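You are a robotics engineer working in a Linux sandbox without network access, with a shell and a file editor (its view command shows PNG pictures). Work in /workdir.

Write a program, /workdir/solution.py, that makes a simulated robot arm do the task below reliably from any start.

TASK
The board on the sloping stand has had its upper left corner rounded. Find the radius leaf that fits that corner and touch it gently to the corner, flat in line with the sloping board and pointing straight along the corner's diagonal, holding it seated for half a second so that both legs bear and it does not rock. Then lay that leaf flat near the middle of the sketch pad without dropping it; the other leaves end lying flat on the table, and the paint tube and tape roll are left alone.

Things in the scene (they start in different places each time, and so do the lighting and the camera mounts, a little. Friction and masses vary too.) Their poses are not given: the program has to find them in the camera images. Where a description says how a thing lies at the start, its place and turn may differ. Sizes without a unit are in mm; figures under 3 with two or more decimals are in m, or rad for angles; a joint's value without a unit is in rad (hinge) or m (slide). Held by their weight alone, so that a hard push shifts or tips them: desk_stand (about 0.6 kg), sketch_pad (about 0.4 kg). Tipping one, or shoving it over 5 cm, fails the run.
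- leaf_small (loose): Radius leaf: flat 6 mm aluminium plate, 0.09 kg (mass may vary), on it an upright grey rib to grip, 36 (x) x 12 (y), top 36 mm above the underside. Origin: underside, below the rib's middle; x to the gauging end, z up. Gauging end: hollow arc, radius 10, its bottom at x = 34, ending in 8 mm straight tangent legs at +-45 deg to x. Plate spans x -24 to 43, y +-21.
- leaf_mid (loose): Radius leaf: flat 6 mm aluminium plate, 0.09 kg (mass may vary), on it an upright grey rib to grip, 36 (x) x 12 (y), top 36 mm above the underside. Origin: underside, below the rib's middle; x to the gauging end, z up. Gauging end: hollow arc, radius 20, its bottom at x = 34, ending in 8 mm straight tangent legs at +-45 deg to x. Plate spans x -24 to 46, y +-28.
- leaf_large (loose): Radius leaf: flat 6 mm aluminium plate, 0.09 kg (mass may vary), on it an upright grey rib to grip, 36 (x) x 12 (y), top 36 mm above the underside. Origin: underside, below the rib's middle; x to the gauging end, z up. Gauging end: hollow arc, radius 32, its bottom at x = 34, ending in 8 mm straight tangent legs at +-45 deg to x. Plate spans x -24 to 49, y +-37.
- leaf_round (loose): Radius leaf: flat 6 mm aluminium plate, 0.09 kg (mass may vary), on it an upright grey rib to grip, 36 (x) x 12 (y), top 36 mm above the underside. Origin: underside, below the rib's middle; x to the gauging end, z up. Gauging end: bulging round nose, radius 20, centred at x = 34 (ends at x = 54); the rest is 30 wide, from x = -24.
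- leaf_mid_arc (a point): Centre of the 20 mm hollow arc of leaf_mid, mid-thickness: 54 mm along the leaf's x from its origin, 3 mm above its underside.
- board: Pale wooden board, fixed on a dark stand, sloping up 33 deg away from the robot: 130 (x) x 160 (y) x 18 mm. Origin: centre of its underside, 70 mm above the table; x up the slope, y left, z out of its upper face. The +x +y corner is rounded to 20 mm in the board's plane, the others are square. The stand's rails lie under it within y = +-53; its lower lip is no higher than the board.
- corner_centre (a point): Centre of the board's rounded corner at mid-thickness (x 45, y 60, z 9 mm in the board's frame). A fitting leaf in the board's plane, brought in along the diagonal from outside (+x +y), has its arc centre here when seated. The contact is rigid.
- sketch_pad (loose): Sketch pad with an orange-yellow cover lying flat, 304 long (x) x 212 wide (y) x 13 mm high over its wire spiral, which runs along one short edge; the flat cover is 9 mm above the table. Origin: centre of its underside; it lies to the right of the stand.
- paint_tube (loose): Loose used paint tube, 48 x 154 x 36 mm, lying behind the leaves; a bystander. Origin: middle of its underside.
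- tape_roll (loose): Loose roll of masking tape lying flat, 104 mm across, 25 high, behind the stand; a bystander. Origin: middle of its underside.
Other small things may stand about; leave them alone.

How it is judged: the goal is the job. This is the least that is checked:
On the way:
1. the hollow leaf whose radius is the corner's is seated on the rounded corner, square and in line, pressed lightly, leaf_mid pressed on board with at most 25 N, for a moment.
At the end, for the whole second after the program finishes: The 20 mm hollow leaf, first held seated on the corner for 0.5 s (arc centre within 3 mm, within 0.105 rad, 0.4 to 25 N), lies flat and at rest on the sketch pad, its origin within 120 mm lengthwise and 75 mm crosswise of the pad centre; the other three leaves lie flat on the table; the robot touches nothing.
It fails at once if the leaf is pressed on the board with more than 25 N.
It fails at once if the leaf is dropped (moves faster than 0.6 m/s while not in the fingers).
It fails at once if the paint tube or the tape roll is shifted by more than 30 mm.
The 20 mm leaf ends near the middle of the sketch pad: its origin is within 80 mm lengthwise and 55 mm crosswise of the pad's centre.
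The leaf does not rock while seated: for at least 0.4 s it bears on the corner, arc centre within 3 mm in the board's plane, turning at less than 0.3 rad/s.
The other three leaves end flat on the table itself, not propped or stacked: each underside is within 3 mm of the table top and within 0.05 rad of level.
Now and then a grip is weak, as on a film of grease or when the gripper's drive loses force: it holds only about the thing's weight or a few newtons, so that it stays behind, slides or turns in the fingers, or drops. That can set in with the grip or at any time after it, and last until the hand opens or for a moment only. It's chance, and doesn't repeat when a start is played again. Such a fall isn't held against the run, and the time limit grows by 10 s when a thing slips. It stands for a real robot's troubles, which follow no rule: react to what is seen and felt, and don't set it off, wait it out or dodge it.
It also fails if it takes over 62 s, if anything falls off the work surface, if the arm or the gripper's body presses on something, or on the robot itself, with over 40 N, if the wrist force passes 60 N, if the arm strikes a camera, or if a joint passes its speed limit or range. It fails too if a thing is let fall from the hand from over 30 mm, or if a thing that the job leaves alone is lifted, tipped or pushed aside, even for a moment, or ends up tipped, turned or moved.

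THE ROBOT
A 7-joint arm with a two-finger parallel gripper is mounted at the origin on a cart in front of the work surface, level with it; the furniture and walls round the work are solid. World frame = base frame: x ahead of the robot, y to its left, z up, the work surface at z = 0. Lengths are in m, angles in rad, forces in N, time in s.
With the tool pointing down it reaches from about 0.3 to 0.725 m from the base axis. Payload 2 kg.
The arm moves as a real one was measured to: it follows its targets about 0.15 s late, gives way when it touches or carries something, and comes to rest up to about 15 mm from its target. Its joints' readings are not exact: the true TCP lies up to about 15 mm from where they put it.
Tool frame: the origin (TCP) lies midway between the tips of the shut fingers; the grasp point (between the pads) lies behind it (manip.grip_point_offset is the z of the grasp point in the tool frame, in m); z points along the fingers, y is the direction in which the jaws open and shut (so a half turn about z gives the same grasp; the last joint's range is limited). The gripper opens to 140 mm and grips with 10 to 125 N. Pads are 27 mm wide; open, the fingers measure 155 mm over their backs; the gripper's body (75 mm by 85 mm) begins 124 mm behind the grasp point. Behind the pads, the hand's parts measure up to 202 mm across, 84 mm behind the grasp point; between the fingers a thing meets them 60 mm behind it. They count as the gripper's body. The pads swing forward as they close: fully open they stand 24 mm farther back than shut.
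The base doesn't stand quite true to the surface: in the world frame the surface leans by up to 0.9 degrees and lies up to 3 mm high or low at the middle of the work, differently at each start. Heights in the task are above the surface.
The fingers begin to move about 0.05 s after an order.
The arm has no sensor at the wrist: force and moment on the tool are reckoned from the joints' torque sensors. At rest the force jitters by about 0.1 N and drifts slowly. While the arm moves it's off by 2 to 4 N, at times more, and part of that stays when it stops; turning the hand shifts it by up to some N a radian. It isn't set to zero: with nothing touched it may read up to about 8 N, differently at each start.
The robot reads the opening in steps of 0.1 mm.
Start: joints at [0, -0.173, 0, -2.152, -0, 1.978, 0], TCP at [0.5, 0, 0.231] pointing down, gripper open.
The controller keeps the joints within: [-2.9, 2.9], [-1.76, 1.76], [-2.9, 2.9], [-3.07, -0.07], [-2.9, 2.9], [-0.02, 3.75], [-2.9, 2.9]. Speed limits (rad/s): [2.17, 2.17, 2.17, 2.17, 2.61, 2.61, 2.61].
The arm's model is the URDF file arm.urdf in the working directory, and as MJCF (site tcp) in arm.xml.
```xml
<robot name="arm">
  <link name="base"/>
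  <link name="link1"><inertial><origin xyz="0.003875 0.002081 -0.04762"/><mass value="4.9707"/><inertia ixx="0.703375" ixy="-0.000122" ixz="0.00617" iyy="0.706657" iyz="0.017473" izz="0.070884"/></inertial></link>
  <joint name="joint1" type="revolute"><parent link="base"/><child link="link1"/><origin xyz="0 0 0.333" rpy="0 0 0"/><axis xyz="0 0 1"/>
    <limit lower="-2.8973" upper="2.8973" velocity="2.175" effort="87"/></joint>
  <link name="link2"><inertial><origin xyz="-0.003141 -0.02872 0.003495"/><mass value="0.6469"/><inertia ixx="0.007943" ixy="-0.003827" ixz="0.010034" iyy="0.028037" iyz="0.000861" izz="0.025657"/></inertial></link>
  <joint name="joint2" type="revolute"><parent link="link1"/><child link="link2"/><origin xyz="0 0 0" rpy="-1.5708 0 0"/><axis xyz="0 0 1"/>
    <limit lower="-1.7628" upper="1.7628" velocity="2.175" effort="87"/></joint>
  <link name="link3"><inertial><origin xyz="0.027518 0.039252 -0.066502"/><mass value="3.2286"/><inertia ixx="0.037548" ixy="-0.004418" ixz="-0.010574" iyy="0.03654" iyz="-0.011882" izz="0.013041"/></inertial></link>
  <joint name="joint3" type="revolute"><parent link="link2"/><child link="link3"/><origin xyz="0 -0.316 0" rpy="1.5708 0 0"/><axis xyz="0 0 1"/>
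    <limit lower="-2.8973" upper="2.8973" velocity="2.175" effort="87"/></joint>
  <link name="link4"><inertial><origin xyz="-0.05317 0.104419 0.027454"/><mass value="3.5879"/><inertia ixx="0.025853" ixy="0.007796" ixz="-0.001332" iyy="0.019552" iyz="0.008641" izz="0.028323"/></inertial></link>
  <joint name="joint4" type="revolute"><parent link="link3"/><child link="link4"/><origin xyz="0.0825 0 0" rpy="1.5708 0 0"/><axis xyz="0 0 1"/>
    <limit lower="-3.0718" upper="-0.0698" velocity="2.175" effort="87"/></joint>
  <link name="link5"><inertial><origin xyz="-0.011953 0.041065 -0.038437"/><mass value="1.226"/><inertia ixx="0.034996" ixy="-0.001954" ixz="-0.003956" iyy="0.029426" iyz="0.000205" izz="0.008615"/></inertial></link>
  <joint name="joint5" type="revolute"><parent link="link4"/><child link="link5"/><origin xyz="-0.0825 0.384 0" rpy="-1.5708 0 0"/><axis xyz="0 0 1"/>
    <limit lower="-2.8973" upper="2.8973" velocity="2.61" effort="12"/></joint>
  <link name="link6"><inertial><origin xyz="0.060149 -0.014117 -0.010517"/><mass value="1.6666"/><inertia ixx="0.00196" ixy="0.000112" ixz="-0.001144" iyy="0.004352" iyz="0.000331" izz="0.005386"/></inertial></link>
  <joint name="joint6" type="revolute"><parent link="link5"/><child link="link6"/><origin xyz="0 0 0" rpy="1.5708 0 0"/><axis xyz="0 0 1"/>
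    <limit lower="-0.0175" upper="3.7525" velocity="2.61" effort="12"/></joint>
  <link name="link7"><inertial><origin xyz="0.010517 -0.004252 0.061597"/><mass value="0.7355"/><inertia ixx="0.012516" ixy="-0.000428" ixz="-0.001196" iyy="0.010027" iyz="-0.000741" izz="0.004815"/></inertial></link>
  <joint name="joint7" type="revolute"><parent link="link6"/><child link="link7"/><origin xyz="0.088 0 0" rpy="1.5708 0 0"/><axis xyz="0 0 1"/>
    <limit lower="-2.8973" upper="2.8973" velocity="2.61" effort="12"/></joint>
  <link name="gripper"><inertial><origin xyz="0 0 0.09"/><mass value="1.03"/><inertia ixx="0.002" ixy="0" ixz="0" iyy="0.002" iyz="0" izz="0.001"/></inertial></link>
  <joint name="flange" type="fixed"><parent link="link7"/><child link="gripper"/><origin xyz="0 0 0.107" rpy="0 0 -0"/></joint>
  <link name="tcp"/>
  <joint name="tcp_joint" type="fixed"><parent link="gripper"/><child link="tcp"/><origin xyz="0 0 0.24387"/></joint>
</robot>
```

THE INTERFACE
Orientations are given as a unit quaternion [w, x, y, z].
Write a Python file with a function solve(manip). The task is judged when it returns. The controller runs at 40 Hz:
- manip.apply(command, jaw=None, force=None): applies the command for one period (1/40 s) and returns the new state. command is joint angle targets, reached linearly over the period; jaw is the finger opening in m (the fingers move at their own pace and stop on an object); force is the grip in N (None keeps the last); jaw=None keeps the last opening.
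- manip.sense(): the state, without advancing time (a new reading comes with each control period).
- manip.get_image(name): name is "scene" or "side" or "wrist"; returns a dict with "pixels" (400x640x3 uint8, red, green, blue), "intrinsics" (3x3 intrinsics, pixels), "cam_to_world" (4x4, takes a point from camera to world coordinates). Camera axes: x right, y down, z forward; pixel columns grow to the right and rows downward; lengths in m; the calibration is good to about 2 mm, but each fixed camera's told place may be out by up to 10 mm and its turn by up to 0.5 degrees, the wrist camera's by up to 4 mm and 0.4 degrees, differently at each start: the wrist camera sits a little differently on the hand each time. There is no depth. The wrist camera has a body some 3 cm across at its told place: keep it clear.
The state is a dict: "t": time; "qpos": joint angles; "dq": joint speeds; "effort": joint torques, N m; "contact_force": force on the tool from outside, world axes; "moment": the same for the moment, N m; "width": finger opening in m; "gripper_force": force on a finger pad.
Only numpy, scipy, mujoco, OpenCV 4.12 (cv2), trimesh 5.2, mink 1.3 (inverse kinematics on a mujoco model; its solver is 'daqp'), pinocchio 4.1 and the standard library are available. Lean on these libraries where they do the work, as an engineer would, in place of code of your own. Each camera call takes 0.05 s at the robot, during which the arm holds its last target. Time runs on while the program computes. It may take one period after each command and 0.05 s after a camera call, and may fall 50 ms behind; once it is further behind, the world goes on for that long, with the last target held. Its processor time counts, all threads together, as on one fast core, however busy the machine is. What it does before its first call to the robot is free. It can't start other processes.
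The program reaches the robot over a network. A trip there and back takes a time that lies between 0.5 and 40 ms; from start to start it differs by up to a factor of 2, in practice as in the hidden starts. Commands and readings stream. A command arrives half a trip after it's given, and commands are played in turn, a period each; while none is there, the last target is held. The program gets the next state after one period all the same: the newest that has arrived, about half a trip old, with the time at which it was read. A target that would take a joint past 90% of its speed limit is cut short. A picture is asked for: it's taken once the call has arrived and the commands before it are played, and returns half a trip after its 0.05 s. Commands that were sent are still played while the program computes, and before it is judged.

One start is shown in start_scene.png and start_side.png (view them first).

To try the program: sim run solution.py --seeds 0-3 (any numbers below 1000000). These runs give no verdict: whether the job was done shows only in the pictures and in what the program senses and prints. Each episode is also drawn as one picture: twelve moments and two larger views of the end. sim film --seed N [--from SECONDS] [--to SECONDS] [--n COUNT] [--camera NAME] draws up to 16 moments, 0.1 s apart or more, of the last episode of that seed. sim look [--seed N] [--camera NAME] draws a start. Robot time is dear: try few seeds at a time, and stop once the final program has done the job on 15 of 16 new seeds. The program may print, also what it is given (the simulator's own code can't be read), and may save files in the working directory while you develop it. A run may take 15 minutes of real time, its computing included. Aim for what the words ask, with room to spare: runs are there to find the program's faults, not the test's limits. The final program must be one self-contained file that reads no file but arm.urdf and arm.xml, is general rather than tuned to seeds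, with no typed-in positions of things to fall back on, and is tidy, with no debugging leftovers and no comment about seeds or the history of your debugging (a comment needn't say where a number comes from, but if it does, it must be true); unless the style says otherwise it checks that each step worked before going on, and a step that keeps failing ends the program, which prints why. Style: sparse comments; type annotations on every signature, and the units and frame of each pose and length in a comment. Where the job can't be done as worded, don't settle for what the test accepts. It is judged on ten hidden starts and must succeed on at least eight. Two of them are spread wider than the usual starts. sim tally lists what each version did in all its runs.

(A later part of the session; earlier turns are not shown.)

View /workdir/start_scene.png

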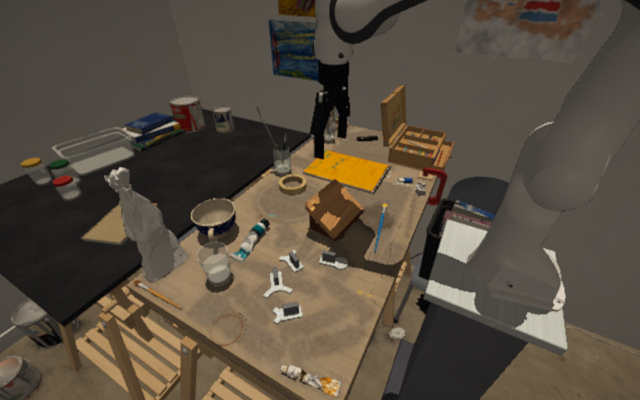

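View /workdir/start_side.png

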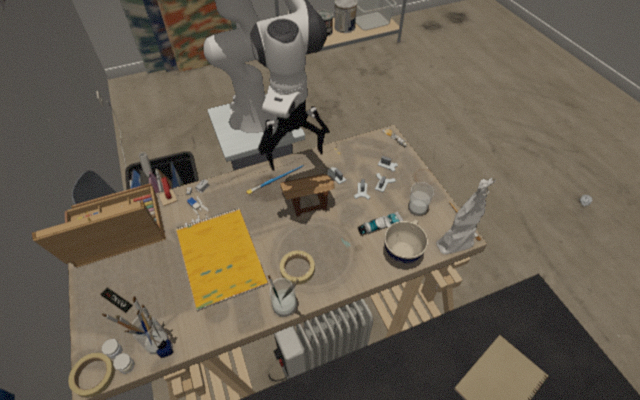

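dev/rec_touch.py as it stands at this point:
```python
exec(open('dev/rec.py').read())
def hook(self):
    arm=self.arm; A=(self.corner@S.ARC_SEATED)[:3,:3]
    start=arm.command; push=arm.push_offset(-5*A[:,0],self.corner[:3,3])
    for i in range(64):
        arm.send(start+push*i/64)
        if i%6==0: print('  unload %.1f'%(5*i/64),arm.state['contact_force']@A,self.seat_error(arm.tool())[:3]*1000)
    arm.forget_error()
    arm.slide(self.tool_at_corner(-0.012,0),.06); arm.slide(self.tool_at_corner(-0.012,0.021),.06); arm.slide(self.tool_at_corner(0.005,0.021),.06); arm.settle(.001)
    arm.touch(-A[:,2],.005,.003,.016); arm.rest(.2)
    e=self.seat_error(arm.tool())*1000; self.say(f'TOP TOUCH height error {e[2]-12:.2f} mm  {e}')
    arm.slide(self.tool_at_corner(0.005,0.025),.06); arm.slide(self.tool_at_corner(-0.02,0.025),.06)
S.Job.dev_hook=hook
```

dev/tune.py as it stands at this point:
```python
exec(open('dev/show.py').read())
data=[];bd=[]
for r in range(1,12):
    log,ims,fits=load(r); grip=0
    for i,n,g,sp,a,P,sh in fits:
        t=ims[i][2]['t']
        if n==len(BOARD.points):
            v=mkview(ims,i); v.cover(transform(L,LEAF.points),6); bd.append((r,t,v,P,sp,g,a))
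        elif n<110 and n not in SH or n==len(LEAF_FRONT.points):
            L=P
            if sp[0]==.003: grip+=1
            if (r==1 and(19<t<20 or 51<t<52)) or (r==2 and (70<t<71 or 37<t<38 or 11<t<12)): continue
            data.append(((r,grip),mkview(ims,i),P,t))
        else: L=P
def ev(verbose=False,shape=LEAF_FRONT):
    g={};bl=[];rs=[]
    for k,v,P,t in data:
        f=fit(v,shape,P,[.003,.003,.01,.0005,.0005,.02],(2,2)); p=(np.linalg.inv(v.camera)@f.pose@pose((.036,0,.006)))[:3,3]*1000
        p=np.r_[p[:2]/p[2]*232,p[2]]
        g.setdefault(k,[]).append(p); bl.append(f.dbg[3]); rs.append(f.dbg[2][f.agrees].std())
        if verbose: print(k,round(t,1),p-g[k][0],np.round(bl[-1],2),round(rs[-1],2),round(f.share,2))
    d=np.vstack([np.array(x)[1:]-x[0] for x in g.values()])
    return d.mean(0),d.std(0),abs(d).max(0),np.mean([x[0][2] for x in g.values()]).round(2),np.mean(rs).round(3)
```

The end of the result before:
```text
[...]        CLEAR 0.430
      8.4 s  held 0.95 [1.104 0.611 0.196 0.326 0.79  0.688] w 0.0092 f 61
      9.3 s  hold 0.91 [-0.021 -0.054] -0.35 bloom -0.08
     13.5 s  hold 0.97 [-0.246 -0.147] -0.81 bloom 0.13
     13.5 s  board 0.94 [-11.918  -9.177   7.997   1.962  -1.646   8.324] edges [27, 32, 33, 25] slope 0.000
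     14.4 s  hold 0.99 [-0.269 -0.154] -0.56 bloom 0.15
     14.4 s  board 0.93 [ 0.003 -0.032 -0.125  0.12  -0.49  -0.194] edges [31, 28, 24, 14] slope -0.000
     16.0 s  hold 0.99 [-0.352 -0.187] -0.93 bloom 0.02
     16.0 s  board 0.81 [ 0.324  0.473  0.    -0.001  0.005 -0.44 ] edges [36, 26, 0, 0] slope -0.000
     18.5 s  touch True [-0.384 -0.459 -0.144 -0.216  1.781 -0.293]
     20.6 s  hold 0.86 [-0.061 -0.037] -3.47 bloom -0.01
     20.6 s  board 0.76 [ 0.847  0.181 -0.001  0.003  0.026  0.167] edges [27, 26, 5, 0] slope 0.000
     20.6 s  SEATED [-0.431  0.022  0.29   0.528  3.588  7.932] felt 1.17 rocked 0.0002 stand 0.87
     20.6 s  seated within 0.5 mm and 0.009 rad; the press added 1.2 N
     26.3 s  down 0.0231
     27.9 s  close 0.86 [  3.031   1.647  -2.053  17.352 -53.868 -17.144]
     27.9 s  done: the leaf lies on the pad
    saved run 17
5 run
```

```bash
cd /workdir; cat > dev/rec_touch.py <<'E'
exec(open('dev/rec.py').read())
class Stop(BaseException): pass
_seat=S.Job.seat
def seat(self):
    _seat(self)
    arm=self.arm; A=(self.corner@S.ARC_SEATED)[:3,:3]
    arm.slide(self.tool_at_corner(-0.008,0),.06); arm.slide(self.tool_at_corner(-0.008,0.021),.08); arm.slide(self.tool_at_corner(0.012,0.020),.08); arm.settle(.001)
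    n=len(R.log); ok=arm.touch(-A[:,2],.004,.003,.012)
    print('TRACE',np.round([self.seat_error(arm.forward(s['qpos']))[2]*1000-12 for c,s in R.log[n:][-30::2]],2))
    e=self.seat_error(arm.tool())*1000; self.say(f'TOP TOUCH {ok} leaf is really higher by {12-e[2]:.2f} mm  {e}')
    arm.slide(self.tool_at_corner(0.012,0.025),.06)
    raise Stop()
S.Job.seat=seat
_solve=solve
def solve(m):
    try: _solve(m)
    except Stop: pass
E
sim run dev/rec_touch.py --seeds 16-21 | grep -e seed -e TOP -e TRACE -e SEATED -e hold -e way| grep -v drawn
python - <<'E'
exec(open('dev/show.py').read())
for r in range(6,18):
    log,ims,fits=load(r)
    k=[j for j,f in enumerate(fits) if f[1]==len(BOARD.points)][-1]
    i,n,g,sp,a,P,sh=fits[k]; v=mkview(ims,i); v.cover(transform(fits[k-1][5],LEAF.points),6)
    f=fit(v,BOARD,P,[.002,.002,.005,.001,.001,.02],(3,2)); print(r,'board z from seated picture',between(P,f.pose)[2].round(5)*1000,f.agrees[BOARD.normals[:,0]<-.9].sum())
E
```

```text
seed 16: ran (25.37 s, 1.1 s of it while the program computed)
      9.2 s  hold 0.99 [0.002 0.001] -0.12 bloom 0.05
     12.7 s  hold 0.87 [-0.058  0.09 ] -0.24 bloom 0.01
     13.6 s  hold 0.98 [-0.046  0.079] -0.63 bloom 0.04
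     15.2 s  hold 0.96 [-0.052  0.027] -0.77 bloom 0.13
     19.6 s  hold 0.92 [-0.022  0.073] -0.95 bloom -0.06
     19.6 s  SEATED [-0.443 -0.371  0.364 -0.261  0.764  0.92 ] felt 0.18 rocked 0.0000 stand 0.18
    TRACE [ 2.34  2.14  1.93  1.72  1.5   1.31  1.12  0.93  0.74  0.53  0.31  0.19  0.13  0.06 -0.01]
     23.6 s  TOP TOUCH True leaf is really higher by 0.04 mm  [11.571  0.443 11.96   1.313  1.195 -0.075]
seed 17: ran (33.86 s, 1.46 s of it while the program computed)
      8.6 s  hold 0.92 [ 0.007 -0.01 ] -0.01 bloom 0.50
     10.0 s  the grip has given way
     17.8 s  hold 0.95 [-0.023  0.003] -0.36 bloom 0.53
     20.8 s  hold 0.99 [-0.055 -0.072] -1.19 bloom 0.17
     21.7 s  hold 1.00 [-0.071 -0.067] -1.12 bloom 0.13
     23.3 s  hold 0.99 [-0.09  -0.151] -1.24 bloom 0.26
     27.8 s  hold 1.00 [-0.049 -0.033] -1.93 bloom 0.06
     27.8 s  SEATED [-0.157 -0.087  0.058 -0.043  2.392 -1.471] felt 1.07 rocked 0.0002 stand 0.25
    TRACE [ 2.22  2.02  1.79  1.55  1.34  1.12  0.91  0.7   0.5   0.29  0.07 -0.14 -0.3  -0.33 -0.32]
     31.8 s  TOP TOUCH True leaf is really higher by 0.34 mm  [11.867  0.096 11.661  0.604  0.233  0.096]
seed 18: ran (24.03 s, 0.89 s of it while the program computed)
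      7.9 s  hold 0.92 [ 0.035 -0.036] -0.09 bloom 0.31
     11.3 s  hold 0.98 [-0.007 -0.151] -0.67 bloom 0.18
     12.2 s  hold 0.96 [-0.023 -0.185] -0.27 bloom 0.23
     13.8 s  hold 0.96 [-0.061 -0.295] -1.05 bloom 0.36
     18.4 s  hold 0.96 [ 0.002 -0.152] -1.56 bloom 0.05
     18.4 s  SEATED [-0.184 -0.275  0.534 -0.051  2.937  0.235] felt 0.63 rocked 0.0000 stand 0.09
    TRACE [2.59 2.4  2.18 1.96 1.74 1.54 1.32 1.12 0.93 0.72 0.5  0.29 0.21 0.17 0.12]
     22.2 s  TOP TOUCH True leaf is really higher by -0.11 mm  [11.764  0.131 12.107  0.954  0.389 -0.075]
seed 19: ran (23.82 s, 1.47 s of it while the program computed)
      8.4 s  hold 1.00 [0.01  0.023] 0.13 bloom 0.26
     11.1 s  hold 0.98 [-0.061 -0.049] -0.92 bloom 0.28
     12.0 s  hold 0.97 [-0.119 -0.106] -1.50 bloom 0.23
     13.5 s  hold 0.82 [-0.127 -0.16 ] -1.90 bloom 0.31
     18.2 s  hold 0.78 [-0.104 -0.052] -2.44 bloom 0.09
     18.2 s  SEATED [-0.042 -0.041  0.537  0.186  3.673 -0.034] felt 0.92 rocked 0.0003 stand 0.56
    TRACE [3.2  3.06 2.92 2.75 2.58 2.37 2.17 1.94 1.74 1.52 1.33 1.15 1.08 1.05 1.01]
     21.9 s  TOP TOUCH True leaf is really higher by -0.98 mm  [11.878  0.184 12.981  1.169 -0.118 -0.087]
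seed 20: ran (26.91 s, 1.21 s of it while the program computed)
     10.0 s  hold 1.00 [-0.011 -0.014] -0.18 bloom 0.10
     12.8 s  hold 1.00 [-0.164  0.152] -0.46 bloom 0.05
     13.7 s  hold 1.00 [-0.177  0.164] -0.64 bloom 0.08
     15.3 s  hold 0.99 [-0.199  0.189] -1.07 bloom 0.11
     19.9 s  hold 0.90 [-0.111  0.152] -3.24 bloom -0.24
     19.9 s  SEATED [-0.34  -0.251  0.255  0.934  3.037  2.345] felt 1.76 rocked 0.0001 stand 0.69
    TRACE [-1.25 -1.41 -1.59 -1.8  -1.99 -2.19 -2.39 -2.62 -2.86 -3.08 -3.31 -3.53 -3.74 -3.93 -4.14]
     25.0 s  TOP TOUCH False leaf is really higher by 4.25 mm  [10.711  0.948  7.754  3.157  2.693  1.394]
seed 21: ran (26.27 s, 1.4 s of it while the program computed)
      9.3 s  hold 0.91 [-0.011 -0.049] -0.42 bloom -0.08
     13.6 s  hold 0.97 [-0.242 -0.144] -0.61 bloom 0.16
     14.4 s  hold 0.99 [-0.245 -0.144] -0.41 bloom 0.19
     16.0 s  hold 1.00 [-0.343 -0.171] -0.93 bloom 0.07
     20.6 s  hold 0.82 [-0.009 -0.011] -3.45 bloom 0.03
     20.6 s  SEATED [-0.55   0.054  0.355  0.469  2.971 10.383] felt 1.37 rocked 0.0002 stand 1.22
    TRACE [2.61 2.39 2.19 1.97 1.77 1.54 1.32 1.09 0.89 0.65 0.46 0.26 0.1  0.09 0.1 ]
     24.4 s  TOP TOUCH True leaf is really higher by -0.12 mm  [11.871  0.141 12.124  0.238  0.054 -0.063]
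6 board z from seated picture -0.53 4
7 board z from seated picture -0.35 3
8 board z from seated picture 0.5 4
9 board z from seated picture 0.5900000000000001 5
10 board z from seated picture 0.1 4
11 board z from seated picture 0.37 5
12 board z from seated picture -0.12000000000000001 5
13 board z from seated picture -0.3 3
14 board z from seated picture -0.12000000000000001 2
15 board z from seated picture 0.4 6
16 board z from seated picture 0.16 4
17 board z from seated picture -0.13999999999999999 5
```

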